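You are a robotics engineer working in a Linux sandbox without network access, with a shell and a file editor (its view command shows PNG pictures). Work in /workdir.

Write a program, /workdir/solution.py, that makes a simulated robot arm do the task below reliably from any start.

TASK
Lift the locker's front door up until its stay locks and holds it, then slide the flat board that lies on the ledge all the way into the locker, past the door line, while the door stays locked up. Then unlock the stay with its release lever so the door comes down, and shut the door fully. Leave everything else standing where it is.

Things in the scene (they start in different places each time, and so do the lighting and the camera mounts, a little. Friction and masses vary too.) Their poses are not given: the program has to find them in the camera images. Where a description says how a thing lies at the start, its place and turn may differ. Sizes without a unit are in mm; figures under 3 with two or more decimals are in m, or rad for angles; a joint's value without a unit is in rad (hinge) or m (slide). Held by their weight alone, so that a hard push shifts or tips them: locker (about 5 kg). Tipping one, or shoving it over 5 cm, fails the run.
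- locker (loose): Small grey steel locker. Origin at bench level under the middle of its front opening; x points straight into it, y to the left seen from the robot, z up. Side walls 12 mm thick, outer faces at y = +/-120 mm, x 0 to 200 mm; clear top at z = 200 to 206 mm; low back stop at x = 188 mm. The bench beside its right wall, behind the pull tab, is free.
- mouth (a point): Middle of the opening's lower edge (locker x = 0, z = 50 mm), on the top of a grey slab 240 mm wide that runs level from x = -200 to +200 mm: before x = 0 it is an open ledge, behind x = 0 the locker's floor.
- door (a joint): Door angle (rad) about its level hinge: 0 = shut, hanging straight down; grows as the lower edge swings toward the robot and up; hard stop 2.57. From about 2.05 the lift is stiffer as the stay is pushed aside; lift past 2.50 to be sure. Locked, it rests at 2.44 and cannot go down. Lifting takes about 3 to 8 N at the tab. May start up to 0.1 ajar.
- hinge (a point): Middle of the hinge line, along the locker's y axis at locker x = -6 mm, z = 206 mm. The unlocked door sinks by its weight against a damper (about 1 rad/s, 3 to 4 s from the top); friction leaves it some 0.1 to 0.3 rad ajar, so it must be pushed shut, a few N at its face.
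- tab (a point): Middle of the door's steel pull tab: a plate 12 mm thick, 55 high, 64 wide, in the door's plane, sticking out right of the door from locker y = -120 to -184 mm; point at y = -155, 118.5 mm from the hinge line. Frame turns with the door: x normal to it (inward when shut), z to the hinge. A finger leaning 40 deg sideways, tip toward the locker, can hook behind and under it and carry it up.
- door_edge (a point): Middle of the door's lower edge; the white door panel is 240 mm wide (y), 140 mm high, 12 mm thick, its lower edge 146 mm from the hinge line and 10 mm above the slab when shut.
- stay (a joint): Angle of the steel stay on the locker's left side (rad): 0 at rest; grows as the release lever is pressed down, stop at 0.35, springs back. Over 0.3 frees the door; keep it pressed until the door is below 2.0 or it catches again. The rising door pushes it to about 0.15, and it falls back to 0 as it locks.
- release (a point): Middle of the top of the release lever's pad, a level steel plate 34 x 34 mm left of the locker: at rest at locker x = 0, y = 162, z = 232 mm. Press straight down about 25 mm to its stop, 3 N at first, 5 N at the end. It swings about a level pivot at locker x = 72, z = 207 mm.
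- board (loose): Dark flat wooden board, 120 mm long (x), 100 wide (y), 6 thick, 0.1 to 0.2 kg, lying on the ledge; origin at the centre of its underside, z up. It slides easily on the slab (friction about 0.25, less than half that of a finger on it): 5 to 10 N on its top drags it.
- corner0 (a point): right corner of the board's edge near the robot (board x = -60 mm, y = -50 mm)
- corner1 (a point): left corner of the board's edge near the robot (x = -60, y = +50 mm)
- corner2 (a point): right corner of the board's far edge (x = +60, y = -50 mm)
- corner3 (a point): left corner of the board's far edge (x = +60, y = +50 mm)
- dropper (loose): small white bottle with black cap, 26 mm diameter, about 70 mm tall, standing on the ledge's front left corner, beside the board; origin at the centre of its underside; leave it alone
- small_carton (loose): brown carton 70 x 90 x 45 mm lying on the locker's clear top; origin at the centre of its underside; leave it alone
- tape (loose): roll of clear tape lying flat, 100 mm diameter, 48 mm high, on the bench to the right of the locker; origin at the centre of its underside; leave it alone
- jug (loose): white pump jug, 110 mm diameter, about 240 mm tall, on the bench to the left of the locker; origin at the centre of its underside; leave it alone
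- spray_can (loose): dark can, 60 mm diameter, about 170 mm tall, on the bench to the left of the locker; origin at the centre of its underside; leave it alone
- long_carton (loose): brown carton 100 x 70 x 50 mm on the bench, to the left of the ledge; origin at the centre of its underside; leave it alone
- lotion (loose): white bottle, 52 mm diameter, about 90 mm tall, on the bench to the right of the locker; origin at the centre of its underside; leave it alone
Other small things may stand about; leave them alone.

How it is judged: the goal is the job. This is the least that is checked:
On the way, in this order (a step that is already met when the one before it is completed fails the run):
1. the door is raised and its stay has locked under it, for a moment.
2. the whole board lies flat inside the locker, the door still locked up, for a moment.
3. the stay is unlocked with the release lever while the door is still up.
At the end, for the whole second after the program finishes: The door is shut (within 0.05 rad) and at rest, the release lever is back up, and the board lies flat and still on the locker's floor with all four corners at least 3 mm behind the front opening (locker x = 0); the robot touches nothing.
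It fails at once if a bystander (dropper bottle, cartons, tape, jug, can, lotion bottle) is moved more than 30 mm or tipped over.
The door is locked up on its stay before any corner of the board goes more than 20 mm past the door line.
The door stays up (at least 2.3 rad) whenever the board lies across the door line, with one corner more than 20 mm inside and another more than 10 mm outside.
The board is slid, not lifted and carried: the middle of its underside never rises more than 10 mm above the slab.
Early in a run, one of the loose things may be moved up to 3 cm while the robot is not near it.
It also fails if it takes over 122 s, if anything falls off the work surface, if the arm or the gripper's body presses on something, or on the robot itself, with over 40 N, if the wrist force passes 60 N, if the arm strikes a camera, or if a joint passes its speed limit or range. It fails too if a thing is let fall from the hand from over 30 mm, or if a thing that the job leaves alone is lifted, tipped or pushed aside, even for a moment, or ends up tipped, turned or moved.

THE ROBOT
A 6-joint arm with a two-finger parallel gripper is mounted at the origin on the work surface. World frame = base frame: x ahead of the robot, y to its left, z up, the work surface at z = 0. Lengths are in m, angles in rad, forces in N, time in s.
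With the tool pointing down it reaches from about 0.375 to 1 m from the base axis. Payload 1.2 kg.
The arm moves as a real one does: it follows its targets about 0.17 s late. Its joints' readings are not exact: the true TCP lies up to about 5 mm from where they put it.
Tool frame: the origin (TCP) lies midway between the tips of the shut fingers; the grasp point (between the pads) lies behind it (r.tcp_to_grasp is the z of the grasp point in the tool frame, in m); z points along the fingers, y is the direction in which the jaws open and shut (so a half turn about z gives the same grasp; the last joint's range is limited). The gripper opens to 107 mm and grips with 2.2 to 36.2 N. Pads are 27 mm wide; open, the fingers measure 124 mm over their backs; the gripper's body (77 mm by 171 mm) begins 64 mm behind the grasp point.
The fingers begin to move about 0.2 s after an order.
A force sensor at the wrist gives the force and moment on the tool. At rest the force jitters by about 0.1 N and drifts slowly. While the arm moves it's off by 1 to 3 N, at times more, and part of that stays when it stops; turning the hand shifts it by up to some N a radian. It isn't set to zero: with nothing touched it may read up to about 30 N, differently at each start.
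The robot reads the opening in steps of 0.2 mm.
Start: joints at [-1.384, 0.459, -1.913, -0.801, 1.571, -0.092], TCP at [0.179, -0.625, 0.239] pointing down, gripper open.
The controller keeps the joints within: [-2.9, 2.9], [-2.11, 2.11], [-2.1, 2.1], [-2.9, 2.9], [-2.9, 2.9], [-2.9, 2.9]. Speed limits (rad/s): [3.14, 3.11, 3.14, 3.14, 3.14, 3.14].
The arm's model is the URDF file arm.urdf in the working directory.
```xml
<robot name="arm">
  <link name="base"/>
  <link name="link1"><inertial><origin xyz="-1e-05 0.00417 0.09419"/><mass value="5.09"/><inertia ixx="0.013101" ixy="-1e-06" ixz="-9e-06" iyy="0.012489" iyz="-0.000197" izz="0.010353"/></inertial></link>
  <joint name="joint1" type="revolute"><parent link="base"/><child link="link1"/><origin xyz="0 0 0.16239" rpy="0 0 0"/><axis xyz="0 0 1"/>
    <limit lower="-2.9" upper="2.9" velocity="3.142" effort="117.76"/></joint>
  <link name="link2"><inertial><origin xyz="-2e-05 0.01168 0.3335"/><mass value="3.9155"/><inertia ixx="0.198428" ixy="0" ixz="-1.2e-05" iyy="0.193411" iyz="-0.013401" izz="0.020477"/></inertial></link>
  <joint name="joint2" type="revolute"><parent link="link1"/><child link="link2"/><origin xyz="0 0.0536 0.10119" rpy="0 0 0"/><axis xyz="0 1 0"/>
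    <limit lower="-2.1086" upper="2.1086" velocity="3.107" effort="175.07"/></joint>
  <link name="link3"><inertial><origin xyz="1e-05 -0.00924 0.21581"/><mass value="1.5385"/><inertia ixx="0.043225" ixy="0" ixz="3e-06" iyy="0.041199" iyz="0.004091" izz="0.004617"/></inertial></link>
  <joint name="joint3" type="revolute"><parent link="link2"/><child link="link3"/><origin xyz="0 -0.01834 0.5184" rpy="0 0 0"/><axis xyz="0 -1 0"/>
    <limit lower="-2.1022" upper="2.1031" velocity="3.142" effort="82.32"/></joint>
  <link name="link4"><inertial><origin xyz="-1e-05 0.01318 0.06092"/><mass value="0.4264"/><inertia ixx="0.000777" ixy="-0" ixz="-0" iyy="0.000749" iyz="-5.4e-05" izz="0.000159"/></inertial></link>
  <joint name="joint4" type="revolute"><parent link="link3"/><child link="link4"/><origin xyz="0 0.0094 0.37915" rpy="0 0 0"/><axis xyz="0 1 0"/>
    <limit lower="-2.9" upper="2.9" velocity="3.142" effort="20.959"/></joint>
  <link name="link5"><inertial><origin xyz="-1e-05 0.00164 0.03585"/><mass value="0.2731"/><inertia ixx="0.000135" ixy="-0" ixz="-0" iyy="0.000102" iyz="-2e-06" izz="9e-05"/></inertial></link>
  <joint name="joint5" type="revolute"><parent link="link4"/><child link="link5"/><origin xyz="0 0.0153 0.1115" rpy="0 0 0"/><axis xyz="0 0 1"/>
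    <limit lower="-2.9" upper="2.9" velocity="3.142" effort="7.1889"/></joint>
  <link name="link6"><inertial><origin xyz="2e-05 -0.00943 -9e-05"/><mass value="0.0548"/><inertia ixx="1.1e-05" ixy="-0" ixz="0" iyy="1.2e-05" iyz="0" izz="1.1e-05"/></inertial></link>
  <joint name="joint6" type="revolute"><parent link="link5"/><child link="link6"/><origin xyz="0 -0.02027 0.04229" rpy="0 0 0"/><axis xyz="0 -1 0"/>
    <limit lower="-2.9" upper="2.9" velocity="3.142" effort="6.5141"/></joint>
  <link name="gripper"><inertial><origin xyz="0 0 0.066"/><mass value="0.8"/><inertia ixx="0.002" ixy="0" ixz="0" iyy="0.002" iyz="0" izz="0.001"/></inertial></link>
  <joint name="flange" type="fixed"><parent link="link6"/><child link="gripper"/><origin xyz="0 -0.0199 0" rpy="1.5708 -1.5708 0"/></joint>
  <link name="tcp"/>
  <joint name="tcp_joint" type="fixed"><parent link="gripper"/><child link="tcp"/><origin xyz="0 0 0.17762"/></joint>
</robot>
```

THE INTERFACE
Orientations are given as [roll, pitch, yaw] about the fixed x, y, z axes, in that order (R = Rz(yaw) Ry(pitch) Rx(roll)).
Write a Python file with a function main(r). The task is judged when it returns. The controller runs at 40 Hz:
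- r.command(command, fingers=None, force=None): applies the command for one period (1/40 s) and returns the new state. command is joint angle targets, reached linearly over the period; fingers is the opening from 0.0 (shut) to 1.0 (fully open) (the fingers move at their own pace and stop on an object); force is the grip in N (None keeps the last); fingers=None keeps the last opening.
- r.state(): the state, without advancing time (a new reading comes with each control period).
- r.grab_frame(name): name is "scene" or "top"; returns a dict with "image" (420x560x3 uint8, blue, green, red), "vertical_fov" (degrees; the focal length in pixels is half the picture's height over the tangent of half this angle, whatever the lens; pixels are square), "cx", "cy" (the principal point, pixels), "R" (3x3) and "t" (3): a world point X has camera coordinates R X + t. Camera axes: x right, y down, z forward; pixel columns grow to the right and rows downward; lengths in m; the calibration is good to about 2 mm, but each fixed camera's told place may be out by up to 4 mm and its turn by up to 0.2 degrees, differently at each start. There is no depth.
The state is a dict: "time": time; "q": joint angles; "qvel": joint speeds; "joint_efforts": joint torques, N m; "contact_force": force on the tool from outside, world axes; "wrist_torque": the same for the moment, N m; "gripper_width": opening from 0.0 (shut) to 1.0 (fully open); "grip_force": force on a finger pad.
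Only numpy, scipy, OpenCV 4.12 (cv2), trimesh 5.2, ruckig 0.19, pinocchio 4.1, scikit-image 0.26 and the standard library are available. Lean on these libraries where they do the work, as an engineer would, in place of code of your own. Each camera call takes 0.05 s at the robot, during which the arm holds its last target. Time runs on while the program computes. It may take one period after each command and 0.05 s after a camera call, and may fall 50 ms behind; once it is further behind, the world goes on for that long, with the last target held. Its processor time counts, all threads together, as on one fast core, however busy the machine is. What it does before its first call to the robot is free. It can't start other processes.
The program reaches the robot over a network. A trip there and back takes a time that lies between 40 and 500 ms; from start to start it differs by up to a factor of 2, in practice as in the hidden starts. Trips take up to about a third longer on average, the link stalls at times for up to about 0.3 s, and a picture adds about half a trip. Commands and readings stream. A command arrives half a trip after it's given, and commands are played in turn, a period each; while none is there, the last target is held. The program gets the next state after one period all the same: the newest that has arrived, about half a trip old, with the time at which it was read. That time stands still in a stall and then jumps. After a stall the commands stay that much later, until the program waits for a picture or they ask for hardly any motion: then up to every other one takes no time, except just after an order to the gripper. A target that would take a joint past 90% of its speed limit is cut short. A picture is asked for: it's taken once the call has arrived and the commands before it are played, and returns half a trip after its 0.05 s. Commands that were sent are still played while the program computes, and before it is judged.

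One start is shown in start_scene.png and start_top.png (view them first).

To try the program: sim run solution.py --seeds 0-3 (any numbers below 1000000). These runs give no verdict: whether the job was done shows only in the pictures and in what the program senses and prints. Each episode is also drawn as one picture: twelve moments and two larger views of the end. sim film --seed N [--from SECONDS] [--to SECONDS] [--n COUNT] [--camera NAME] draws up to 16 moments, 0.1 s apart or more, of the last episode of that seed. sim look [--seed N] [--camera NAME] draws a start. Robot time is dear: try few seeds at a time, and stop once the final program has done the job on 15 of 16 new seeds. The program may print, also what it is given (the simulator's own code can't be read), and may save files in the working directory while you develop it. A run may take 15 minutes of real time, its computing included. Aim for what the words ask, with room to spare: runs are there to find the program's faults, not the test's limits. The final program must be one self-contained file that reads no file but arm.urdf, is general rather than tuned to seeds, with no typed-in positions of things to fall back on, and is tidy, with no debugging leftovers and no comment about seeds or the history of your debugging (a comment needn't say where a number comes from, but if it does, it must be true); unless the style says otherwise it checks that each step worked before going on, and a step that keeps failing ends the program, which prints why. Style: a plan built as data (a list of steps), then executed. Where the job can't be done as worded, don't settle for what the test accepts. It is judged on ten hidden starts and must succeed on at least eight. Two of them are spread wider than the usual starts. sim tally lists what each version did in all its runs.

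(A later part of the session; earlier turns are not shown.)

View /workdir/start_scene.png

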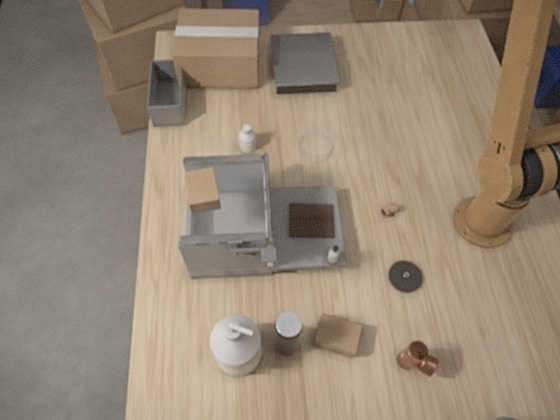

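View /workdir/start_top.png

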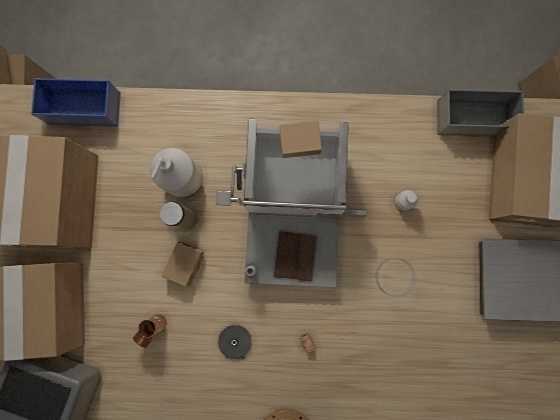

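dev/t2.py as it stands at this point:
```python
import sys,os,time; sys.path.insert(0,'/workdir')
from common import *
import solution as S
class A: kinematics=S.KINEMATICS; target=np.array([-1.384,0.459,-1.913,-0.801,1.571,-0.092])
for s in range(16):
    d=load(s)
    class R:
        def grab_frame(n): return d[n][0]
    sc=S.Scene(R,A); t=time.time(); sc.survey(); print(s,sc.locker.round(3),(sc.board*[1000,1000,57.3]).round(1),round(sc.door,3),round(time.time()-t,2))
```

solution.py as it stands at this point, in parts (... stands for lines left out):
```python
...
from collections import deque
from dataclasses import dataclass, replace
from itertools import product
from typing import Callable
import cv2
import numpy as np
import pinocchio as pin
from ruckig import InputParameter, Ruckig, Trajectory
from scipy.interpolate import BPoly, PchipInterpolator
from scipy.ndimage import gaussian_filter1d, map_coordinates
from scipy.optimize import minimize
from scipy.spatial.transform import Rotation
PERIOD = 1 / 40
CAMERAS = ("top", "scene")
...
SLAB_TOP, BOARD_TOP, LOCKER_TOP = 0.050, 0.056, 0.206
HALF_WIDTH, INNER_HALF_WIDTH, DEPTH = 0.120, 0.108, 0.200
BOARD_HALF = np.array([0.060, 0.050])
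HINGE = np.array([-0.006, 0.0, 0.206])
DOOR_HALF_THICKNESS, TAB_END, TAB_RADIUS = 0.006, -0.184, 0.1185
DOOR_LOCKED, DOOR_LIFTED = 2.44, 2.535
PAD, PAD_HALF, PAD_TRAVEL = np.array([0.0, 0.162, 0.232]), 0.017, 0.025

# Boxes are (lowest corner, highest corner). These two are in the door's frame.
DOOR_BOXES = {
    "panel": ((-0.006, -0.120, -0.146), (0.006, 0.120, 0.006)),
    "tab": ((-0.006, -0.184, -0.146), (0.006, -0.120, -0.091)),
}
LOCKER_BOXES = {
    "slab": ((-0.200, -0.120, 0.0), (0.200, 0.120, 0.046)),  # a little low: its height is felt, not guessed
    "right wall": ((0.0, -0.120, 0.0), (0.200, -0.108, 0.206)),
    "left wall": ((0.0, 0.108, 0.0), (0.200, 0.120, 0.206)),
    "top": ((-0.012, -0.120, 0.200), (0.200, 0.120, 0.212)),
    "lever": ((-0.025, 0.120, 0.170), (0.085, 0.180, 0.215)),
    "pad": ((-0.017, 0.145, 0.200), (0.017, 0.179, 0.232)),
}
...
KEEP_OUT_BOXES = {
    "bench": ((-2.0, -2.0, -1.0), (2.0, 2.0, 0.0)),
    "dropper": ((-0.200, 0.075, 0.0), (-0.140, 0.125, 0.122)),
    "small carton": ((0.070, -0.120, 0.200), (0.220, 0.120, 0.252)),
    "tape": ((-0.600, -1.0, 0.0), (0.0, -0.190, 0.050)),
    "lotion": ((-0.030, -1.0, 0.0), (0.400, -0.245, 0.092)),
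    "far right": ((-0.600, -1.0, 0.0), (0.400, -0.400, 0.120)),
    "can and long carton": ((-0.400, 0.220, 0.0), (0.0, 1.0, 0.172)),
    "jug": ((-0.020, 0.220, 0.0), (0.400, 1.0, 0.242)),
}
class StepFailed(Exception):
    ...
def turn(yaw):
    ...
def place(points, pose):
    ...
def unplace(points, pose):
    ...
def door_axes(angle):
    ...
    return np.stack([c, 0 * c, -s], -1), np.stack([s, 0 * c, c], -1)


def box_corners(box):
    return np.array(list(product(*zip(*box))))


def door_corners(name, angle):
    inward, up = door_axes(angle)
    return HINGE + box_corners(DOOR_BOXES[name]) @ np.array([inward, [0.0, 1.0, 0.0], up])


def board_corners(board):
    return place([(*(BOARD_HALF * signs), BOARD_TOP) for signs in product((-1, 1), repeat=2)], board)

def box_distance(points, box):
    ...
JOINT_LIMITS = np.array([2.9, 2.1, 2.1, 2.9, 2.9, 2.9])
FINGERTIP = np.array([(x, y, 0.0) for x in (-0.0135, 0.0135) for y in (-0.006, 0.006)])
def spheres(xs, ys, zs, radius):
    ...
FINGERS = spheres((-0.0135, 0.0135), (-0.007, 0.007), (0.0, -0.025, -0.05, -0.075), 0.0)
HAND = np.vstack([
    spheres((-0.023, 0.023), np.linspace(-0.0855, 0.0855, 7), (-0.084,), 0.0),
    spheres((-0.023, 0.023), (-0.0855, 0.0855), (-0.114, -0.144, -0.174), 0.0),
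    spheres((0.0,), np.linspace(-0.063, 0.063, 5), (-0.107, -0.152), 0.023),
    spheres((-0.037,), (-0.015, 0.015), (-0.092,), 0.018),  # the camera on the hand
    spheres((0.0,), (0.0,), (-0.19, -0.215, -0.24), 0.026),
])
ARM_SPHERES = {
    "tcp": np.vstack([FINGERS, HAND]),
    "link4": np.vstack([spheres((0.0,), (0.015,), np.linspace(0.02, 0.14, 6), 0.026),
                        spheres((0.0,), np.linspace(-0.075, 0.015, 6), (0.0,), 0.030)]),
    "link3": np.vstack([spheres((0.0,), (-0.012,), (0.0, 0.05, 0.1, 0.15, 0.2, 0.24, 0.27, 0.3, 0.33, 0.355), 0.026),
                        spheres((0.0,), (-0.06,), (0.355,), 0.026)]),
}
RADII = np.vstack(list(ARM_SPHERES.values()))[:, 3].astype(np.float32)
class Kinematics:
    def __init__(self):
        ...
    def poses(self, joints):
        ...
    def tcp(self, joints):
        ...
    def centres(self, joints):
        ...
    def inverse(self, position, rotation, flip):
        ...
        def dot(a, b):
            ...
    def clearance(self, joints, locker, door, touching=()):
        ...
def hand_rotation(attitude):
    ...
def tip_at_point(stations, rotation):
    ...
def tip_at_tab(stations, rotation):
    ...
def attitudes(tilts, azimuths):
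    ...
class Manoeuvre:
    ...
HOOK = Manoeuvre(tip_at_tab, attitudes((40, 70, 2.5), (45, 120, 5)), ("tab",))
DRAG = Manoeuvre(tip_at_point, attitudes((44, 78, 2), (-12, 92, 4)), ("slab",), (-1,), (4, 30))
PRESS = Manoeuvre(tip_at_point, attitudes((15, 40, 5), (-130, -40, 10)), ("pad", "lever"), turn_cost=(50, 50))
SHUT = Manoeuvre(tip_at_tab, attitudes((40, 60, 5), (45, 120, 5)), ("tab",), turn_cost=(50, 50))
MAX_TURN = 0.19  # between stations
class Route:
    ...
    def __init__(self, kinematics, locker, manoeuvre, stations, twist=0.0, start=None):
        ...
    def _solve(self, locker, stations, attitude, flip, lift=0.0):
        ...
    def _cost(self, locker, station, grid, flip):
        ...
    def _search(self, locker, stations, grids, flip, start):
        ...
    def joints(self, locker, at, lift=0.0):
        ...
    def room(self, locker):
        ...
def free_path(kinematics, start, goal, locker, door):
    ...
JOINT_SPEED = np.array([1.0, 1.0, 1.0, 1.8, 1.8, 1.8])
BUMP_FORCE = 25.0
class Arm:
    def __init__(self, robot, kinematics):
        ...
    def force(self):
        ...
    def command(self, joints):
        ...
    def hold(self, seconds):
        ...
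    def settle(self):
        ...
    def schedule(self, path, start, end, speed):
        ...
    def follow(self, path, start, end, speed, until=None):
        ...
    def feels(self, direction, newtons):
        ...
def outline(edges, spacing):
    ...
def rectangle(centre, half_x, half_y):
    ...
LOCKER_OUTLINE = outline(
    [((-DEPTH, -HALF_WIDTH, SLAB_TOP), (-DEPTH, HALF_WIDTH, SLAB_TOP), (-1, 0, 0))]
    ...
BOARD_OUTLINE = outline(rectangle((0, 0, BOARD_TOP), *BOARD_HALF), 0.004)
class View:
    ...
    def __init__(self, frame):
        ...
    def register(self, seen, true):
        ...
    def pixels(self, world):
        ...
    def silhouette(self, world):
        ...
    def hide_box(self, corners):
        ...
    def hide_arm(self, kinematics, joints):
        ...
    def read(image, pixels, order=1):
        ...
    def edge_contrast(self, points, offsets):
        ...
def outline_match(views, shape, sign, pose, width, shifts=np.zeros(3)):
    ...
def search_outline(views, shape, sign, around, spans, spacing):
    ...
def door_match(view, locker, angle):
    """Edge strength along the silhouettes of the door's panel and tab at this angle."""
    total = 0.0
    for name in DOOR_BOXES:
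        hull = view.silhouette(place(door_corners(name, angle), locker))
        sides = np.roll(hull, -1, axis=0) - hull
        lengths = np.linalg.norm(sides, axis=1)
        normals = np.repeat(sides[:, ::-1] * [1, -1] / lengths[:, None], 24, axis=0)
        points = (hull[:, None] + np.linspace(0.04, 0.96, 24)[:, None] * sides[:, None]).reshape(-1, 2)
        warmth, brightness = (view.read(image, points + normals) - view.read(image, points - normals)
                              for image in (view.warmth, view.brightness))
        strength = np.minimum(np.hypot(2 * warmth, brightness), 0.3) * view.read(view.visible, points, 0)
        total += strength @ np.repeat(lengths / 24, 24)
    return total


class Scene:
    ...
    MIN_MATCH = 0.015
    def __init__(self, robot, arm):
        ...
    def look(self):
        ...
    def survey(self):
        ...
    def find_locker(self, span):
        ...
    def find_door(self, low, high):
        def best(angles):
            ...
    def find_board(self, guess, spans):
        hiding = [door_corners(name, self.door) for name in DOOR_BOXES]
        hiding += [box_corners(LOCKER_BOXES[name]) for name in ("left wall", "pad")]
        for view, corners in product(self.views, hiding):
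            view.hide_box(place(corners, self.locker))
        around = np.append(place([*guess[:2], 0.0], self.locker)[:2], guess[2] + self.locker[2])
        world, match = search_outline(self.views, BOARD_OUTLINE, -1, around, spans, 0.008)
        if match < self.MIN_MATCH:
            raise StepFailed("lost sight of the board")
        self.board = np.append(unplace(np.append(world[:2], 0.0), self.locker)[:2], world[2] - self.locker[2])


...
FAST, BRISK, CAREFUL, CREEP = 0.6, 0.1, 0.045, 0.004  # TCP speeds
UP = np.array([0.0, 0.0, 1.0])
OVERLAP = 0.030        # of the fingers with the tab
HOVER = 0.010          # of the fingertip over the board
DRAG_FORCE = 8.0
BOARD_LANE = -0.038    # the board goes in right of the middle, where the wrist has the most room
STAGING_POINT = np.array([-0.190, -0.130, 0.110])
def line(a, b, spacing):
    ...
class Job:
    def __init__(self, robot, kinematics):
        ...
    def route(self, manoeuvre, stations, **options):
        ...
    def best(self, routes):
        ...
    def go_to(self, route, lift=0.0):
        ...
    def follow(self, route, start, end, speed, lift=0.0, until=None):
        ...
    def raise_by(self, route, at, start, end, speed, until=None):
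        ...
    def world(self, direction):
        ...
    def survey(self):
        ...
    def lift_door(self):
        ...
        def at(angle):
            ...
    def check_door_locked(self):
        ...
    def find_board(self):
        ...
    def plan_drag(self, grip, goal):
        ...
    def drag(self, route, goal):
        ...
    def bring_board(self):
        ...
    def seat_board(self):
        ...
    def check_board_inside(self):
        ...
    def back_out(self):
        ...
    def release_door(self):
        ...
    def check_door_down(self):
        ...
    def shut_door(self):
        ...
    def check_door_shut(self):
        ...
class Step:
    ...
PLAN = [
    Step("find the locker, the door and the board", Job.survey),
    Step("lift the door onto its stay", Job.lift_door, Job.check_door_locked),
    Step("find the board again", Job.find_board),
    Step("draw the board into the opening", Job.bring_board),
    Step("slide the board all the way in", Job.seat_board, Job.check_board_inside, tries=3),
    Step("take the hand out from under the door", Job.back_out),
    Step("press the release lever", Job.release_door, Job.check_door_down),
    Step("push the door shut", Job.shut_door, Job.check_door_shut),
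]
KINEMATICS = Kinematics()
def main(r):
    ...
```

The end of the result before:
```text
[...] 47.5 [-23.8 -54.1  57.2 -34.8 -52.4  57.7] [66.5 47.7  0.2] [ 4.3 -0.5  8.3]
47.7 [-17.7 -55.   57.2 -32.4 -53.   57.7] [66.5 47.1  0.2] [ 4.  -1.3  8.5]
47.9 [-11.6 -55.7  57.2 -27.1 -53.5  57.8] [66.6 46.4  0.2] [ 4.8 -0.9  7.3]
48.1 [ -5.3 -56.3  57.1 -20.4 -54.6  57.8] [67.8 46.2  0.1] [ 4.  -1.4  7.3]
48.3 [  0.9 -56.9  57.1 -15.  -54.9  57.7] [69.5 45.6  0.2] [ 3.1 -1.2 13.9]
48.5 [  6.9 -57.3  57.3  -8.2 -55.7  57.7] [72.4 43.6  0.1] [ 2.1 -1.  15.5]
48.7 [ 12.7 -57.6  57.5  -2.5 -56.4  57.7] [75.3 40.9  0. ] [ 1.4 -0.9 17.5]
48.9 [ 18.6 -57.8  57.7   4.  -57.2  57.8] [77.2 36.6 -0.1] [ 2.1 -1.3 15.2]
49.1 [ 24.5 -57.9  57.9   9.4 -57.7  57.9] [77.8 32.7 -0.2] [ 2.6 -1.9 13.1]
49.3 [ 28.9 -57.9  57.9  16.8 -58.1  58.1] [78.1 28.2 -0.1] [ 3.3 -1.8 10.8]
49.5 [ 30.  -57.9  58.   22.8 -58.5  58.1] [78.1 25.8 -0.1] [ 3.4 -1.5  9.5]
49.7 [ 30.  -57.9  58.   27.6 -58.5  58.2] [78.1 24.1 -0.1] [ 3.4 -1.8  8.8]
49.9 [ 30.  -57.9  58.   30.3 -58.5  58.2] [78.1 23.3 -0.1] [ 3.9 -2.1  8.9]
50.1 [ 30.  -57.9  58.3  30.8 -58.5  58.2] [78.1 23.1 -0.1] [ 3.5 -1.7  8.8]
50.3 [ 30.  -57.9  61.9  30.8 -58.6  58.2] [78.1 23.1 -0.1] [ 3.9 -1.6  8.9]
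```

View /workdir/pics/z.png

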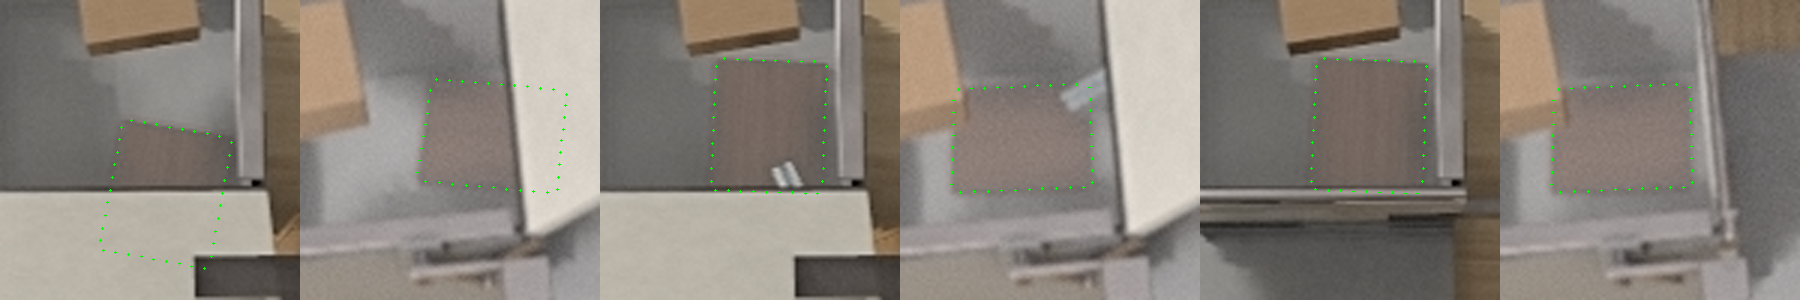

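```bash
cd /workdir; cat > dev/an3.py <<'E'
import sys,pickle; sys.path.insert(0,'/workdir')
import os; os.chdir('/workdir')
import solution as S,numpy as np,cv2
np.set_printoptions(linewidth=200,suppress=True)
D=pickle.load(open(f'data/r{sys.argv[1]}.pkl','rb')); L=D['fr'][4]['locker']; K=S.KINEMATICS
for q,s in D['log'][::6]:
    if 11<s['time']<20:
        P=K.poses(np.array([s['q']]))[0,0]; R=S.turn(L[2]).T@P[:3,:3]; p=S.unplace(P[:3,3],L)
        tip=S.FINGERTIP@R.T+p; e=tip-R[:,2]*((tip[:,1]+.184)/R[1,2])[:,None]; C=np.vstack([tip,e])-S.HINGE; r=np.hypot(C[:,0],C[:,2]); a=np.arctan2(-C[:,0],-C[:,2])%(2*np.pi)+.006/r
        print(round(s['time'],1),(p*1000).round(1),a.max().round(3),a.argmax(),r[a.argmax()].round(3),(s['contact_force']-D['log'][0][1]['contact_force']).round(1))
ims=[]
for i,an in zip((4,6,8),map(float,sys.argv[2:])):
  for f in D['fr'][i:i+2]:
    v=S.View(f['frame']); v.register(*D['reg'][f['name']]); c=v.pixels(S.place([-.06,-.04,.28],L)).astype(int); im=cv2.resize(f['frame']['image'][c[1]-100:c[1]+100,c[0]-100:c[0]+100],None,fx=3,fy=3,interpolation=cv2.INTER_CUBIC)
    pl=lambda X,col:cv2.polylines(im,[np.round((v.silhouette(X)-c+100.5)*3-.5).astype(np.int32)],True,col)
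    for n in S.DOOR_BOXES: pl(S.place(S.door_corners(n,np.array(an)),L),(0,255,0))
    pl(K.centres(f['q'][None])[0][:16],(0,0,255)); ims.append(im)
cv2.imwrite('pics/z.png',np.vstack([np.hstack(ims[0::2]),np.hstack(ims[1::2])]))
E
python3 dev/an3.py 5892538 2.36 2.484 2.44
```

View /workdir/pics/z.png

```text
11.1 [-127.9 -153.6  176.7] 1.591 4 0.113 [ 4.2 -0.8 -4. ]
11.2 [-128.5 -153.6  184.4] 1.659 4 0.114 [ 3.4 -0.6 -3.3]
11.4 [-128.6 -153.7  193.6] 1.739 4 0.115 [ 3.  -0.8 -3.9]
11.5 [-128.2 -154.   201.4] 1.804 4 0.115 [ 1.7  0.2 -3.7]
11.6 [-127.4 -154.2  207.3] 1.855 4 0.116 [ 2.1 -0.3 -4.1]
11.8 [-124.7 -154.1  217.9] 1.949 4 0.116 [ 2.3  0.3 -6.6]
12.0 [-122.1 -154.1  225.8] 2.021 4 0.117 [ 2.3 -0.2 -6.3]
12.1 [-118.9 -154.1  233.6] 2.093 4 0.117 [ 1.9 -0.9 -5.1]
12.3 [-115.2 -154.1  240.9] 2.162 4 0.117 [ 1.  -0.8 -4.8]
12.4 [-111.3 -154.   247.3] 2.224 4 0.118 [ 0.7 -0.9 -4.9]
12.6 [-108.  -154.   252.1] 2.273 4 0.118 [ 0.5 -0.6 -4.3]
12.7 [-106.3 -153.9  254.3] 2.295 4 0.118 [ 0.2 -0.7 -3.4]
12.9 [-105.9 -153.9  254.7] 2.298 4 0.118 [-0.  -0.6 -3.1]
14.0 [-105.7 -154.   254.8] 2.3 4 0.118 [-0.4 -0.7 -2.8]
14.2 [-105.7 -154.   254.8] 2.3 4 0.118 [-0.3 -0.4 -2.7]
14.3 [-105.7 -154.   254.8] 2.3 4 0.118 [-0.4 -0.4 -2.9]
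14.5 [-105.7 -154.   254.8] 2.3 4 0.118 [-0.3 -0.6 -2.8]
14.6 [-105.3 -154.   255.1] 2.304 4 0.118 [-0.5 -0.4 -2.8]
14.7 [-104.7 -153.9  255.8] 2.312 4 0.118 [-0.9  0.2 -2.8]
14.9 [-103.2 -153.9  257.4] 2.329 4 0.118 [-0.6 -0.3 -2.9]
15.1 [-102.1 -153.8  258.6] 2.341 4 0.118 [-0.3 -0.6 -3. ]
15.2 [-101.1 -153.9  259.8] 2.353 4 0.119 [-0.4 -0.  -2.4]
15.4 [ -99.8 -153.9  261.3] 2.368 4 0.119 [ 0.2  0.1 -1.9]
15.5 [ -98.9 -153.9  262.3] 2.379 4 0.119 [ 0.3 -0.4 -1.9]
15.7 [ -97.7 -154.1  263.6] 2.393 4 0.119 [ 0.3  0.3 -0.7]
15.8 [ -96.5 -154.5  265. ] 2.407 4 0.119 [ 0.1 -0.2 -0.5]
16.0 [ -94.9 -154.4  266.5] 2.425 4 0.119 [ 0.2 -0.8  0.3]
16.1 [ -94.  -154.2  267.5] 2.436 4 0.119 [-0.8 -0.9 -1.1]
16.2 [ -93.4 -154.1  268.1] 2.444 4 0.119 [-0.9 -1.4 -1.5]
16.4 [ -91.7 -154.1  269.7] 2.463 4 0.119 [-1.2 -1.5 -2. ]
16.5 [ -91.  -154.1  270.4] 2.47 4 0.119 [-0.7 -1.4 -1.8]
16.7 [ -90.7 -154.   270.7] 2.474 4 0.119 [-0.4 -1.4 -2.1]
16.9 [ -90.6 -154.   270.7] 2.475 4 0.119 [-0.4 -1.4 -2.4]
18.0 [ -90.6 -154.   270.8] 2.475 4 0.119 [-0.5 -1.6 -2.2]
18.1 [ -90.6 -154.   270.8] 2.475 4 0.119 [-0.3 -1.4 -2. ]
18.3 [ -90.6 -154.   270.8] 2.475 4 0.119 [-0.4 -1.4 -2.3]
18.5 [ -90.6 -154.   270.8] 2.475 4 0.119 [-0.3 -1.4 -2.4]
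18.6 [ -90.7 -154.   270.8] 2.475 4 0.12 [-0.  -1.2 -1.7]
18.8 [ -91.9 -153.7  269.8] 2.463 4 0.12 [-0.1 -1.3 -0.8]
18.9 [ -94.6 -153.7  267.5] 2.434 4 0.12 [ 0.5 -0.8  0.1]
19.1 [ -97.8 -153.8  263.9] 2.395 4 0.119 [ 0.5 -0.4  0.4]
19.2 [-100.3 -154.   260.7] 2.362 4 0.119 [ 0.8 -0.5  0.3]
19.4 [-104.1 -154.   256.6] 2.319 4 0.118 [ 0.1 -0.7  0.6]
19.5 [-106.6 -154.2  253.7] 2.288 4 0.118 [ 0.4 -1.   0.1]
19.7 [-109.  -154.3  250.4] 2.255 4 0.118 [ 0.3 -0.4  0.8]
19.8 [-111.5 -153.8  246.9] 2.222 4 0.118 [ 0.5 -0.9  0.6]
20.0 [-113.  -153.7  244.7] 2.2 4 0.118 [ 0.1 -0.2  0.8]
```

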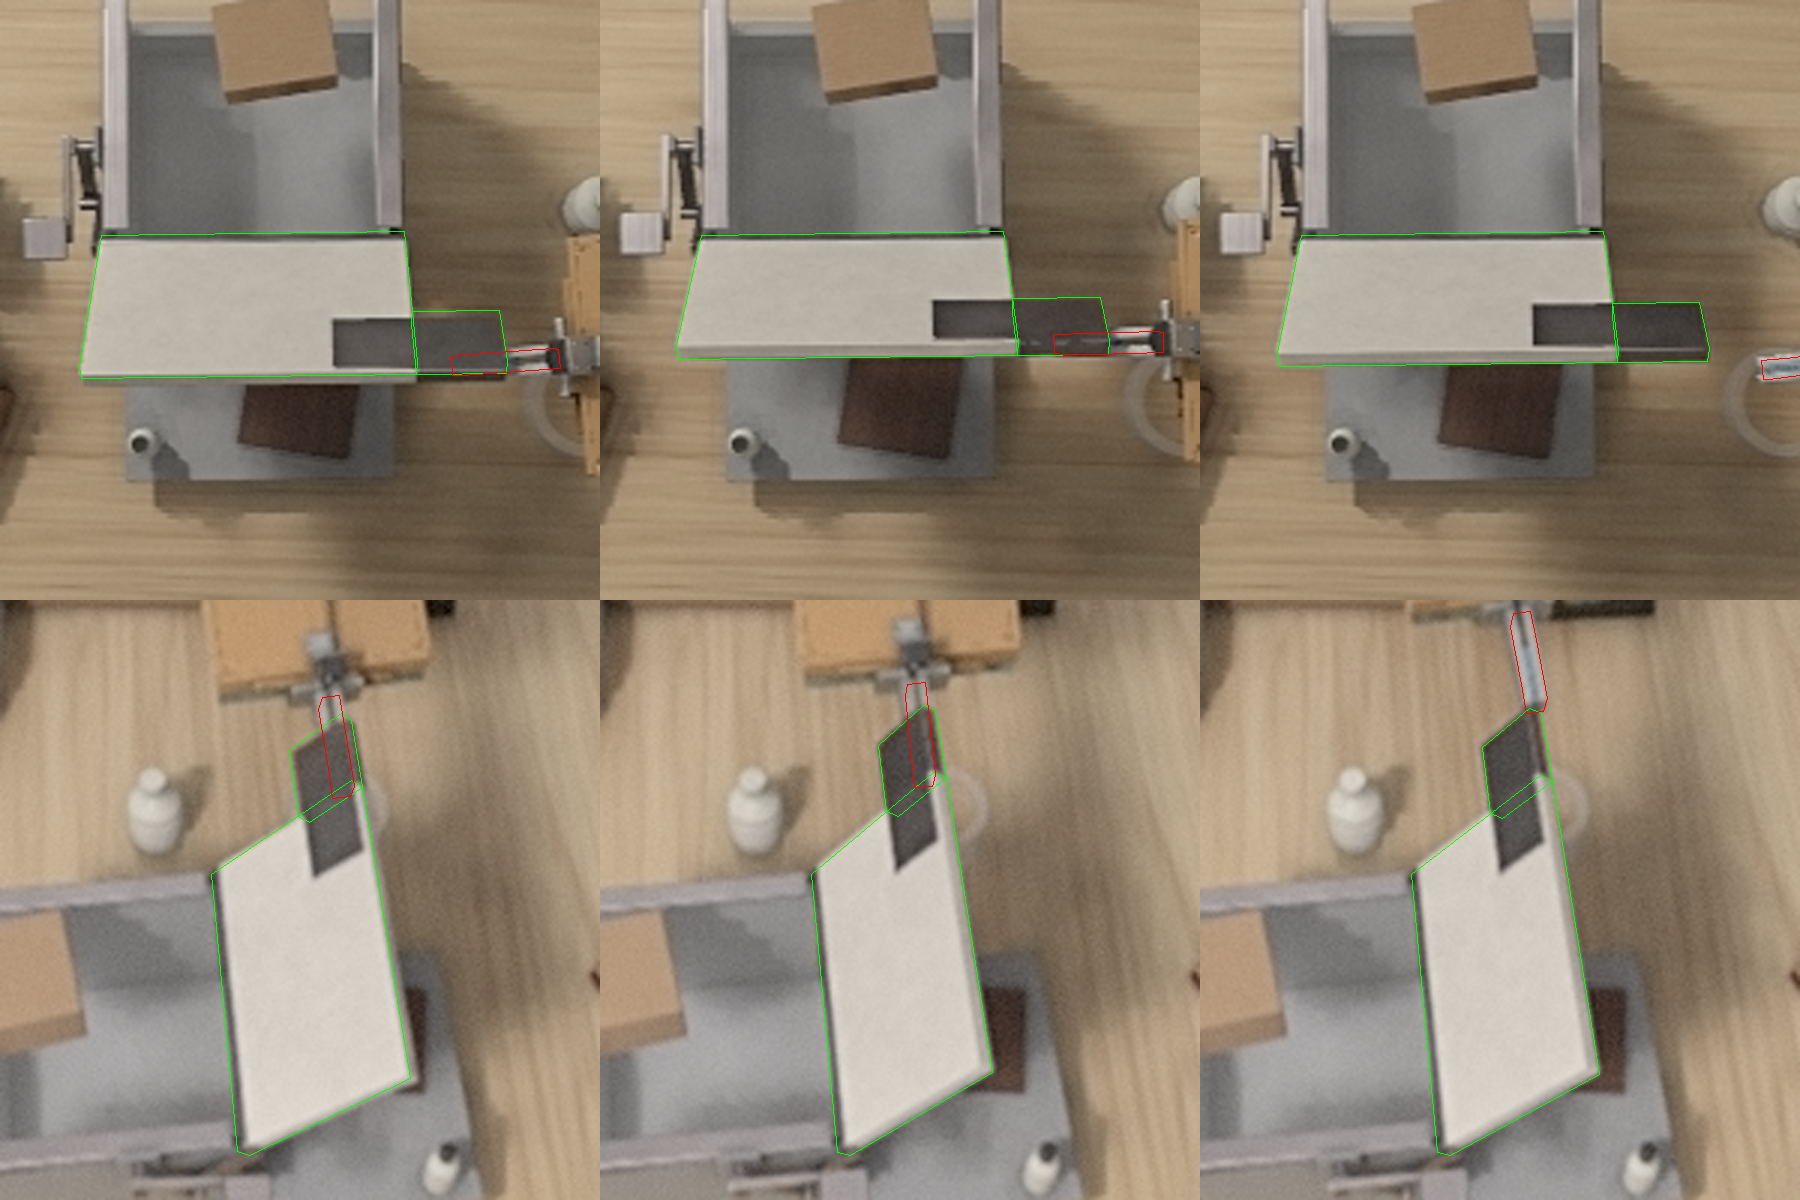

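```bash
cd /workdir; python3 - <<'E'
s=open('solution.py').read()
s=s.replace('''def door_corners(name, angle):
    inward, up = door_axes(angle)
    return HINGE + box_corners(DOOR_BOXES[name]) @''','''def door_corners(box, angle):
    inward, up = door_axes(angle)
    return HINGE + box_corners(box) @''')
s=s.replace('''    """Edge strength along the silhouettes of the door's panel and tab at this angle."""
    total = 0.0
    for name in DOOR_BOXES:
        hull = view.silhouette(place(door_corners(name, angle), locker))''','''    """Edge strength along the outlines of the door's panel, outer face and tab at this angle."""
    total = 0.0
    for box in (*DOOR_BOXES.values(), DOOR_FACE):
        hull = view.silhouette(place(door_corners(box, angle), locker))''')
s=s.replace("np.minimum(np.hypot(2 * warmth, brightness), 0.3)","np.sqrt(np.hypot(2 * warmth, brightness))")
s=s.replace("[door_corners(name, self.door) for name in DOOR_BOXES]","[door_corners(box, self.door) for box in DOOR_BOXES.values()]")
s=s.replace("LOCKER_BOXES = {","DOOR_FACE = ((-0.006, -0.120, -0.146), (-0.006, 0.120, -0.006))\nLOCKER_BOXES = {",1).replace("These two are in the door's frame.","The door's are in the door's frame.")
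open('solution.py','w').write(s)
E
python3 dev/an2.py 5892538; python3 dev/t2.py
```

```text
5892538
  t=4.1 lm=0.124 door=0.060 [0.06 2.12] 434/413 board=[-114.2  -38.6   -9.1] [0.17  0.168] rear=-181 tilt=70 az=95
  t=13.4 lm=0.098 door=2.288 [2.288 2.296] 720/492 board=[-113.6  -38.    -8.4] [0.085 0.045] rear=-180 tilt=70 az=93
  t=17.4 lm=0.106 door=2.480 [2.484 2.476] 683/466 board=[-113.4  -39.2  -10. ] [0.109 0.07 ] rear=-181 tilt=70 az=90
  t=21.8 lm=0.105 door=2.440 [2.444 2.436] 733/489 board=[-113.3  -39.2   -8.8] [0.103 0.064] rear=-180 tilt=70 az=95
  t=39.9 lm=0.091 door=2.436 [2.436 2.448] 423/331 board=[ 13.2 -41.2 -10.9] [0.023 0.024] rear=-55 tilt=74 az=49
  t=51.3 lm=0.095 door=2.444 [2.44  2.448] 431/335 board=[ 74.6 -44.6  -2.7] [0.037 0.034] rear=12 tilt=78 az=23
  t=65.8 lm=0.083 door=0.204 [0.212 0.196] 403/332 board=[ 74.6 -44.7  -2.6] [0.039 0.041] rear=12 tilt=30 az=-90
  t=69.3 lm=0.090 door=0.176 [0.176 0.172] 394/307 board=[ 74.6 -44.5  -2.5] [0.039 0.036] rear=12 tilt=30 az=-90
  t=83.0 lm=0.122 door=0.004 [-0.004  0.012] 430/363 board=[ 74.7 -44.5  -2.6] [0.039 0.041] rear=13 tilt=55 az=55
0 [ 0.635  0.062 -0.192] [-96.9  22.5  19.1] 0.016 0.74
1 [0.633 0.072 0.188] [-119.4   -8.    -9. ] 0.08 0.79
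2 [ 0.624 -0.001 -0.156] [-126.    -0.5   -3.2] 0.076 0.75
3 [0.621 0.064 0.033] [-114.3  -38.3   -9. ] 0.064 0.73
4 [ 0.651  0.044 -0.171] [-115.3  -57.3    1.9] 0.092 0.78
5 [ 0.626  0.148 -0.079] [-116.7  -11.    -3.4] 0.06 0.65
6 [ 0.599 -0.067 -0.048] [-108.6   12.8   14.1] 0.032 0.68
7 [ 0.604 -0.063 -0.11 ] [-102.7   -0.3   17.4] 0.0 0.63
8 [0.611 0.12  0.112] [-98.4 -34.2  -8.9] -0.004 0.69
9 [0.619 0.015 0.122] [-128.8   13.4    2.3] 0.048 0.73
10 [ 0.621 -0.124 -0.145] [-120.    -3.     3.7] 0.096 0.67
11 [ 0.615  0.039 -0.189] [-106.1  -19.5    1.7] 0.004 0.72
12 [ 0.64   0.044 -0.136] [-104.5  -14.9    0.2] 0.072 0.72
13 [ 0.634  0.027 -0.092] [-119.2  -13.5   -3.2] 0.072 0.71
14 [0.595 0.022 0.142] [-112.3  -15.2  -12.2] 0.096 0.72
15 [ 0.602  0.039 -0.187] [-91.5  12.5  -0.1] 0.004 0.7
```

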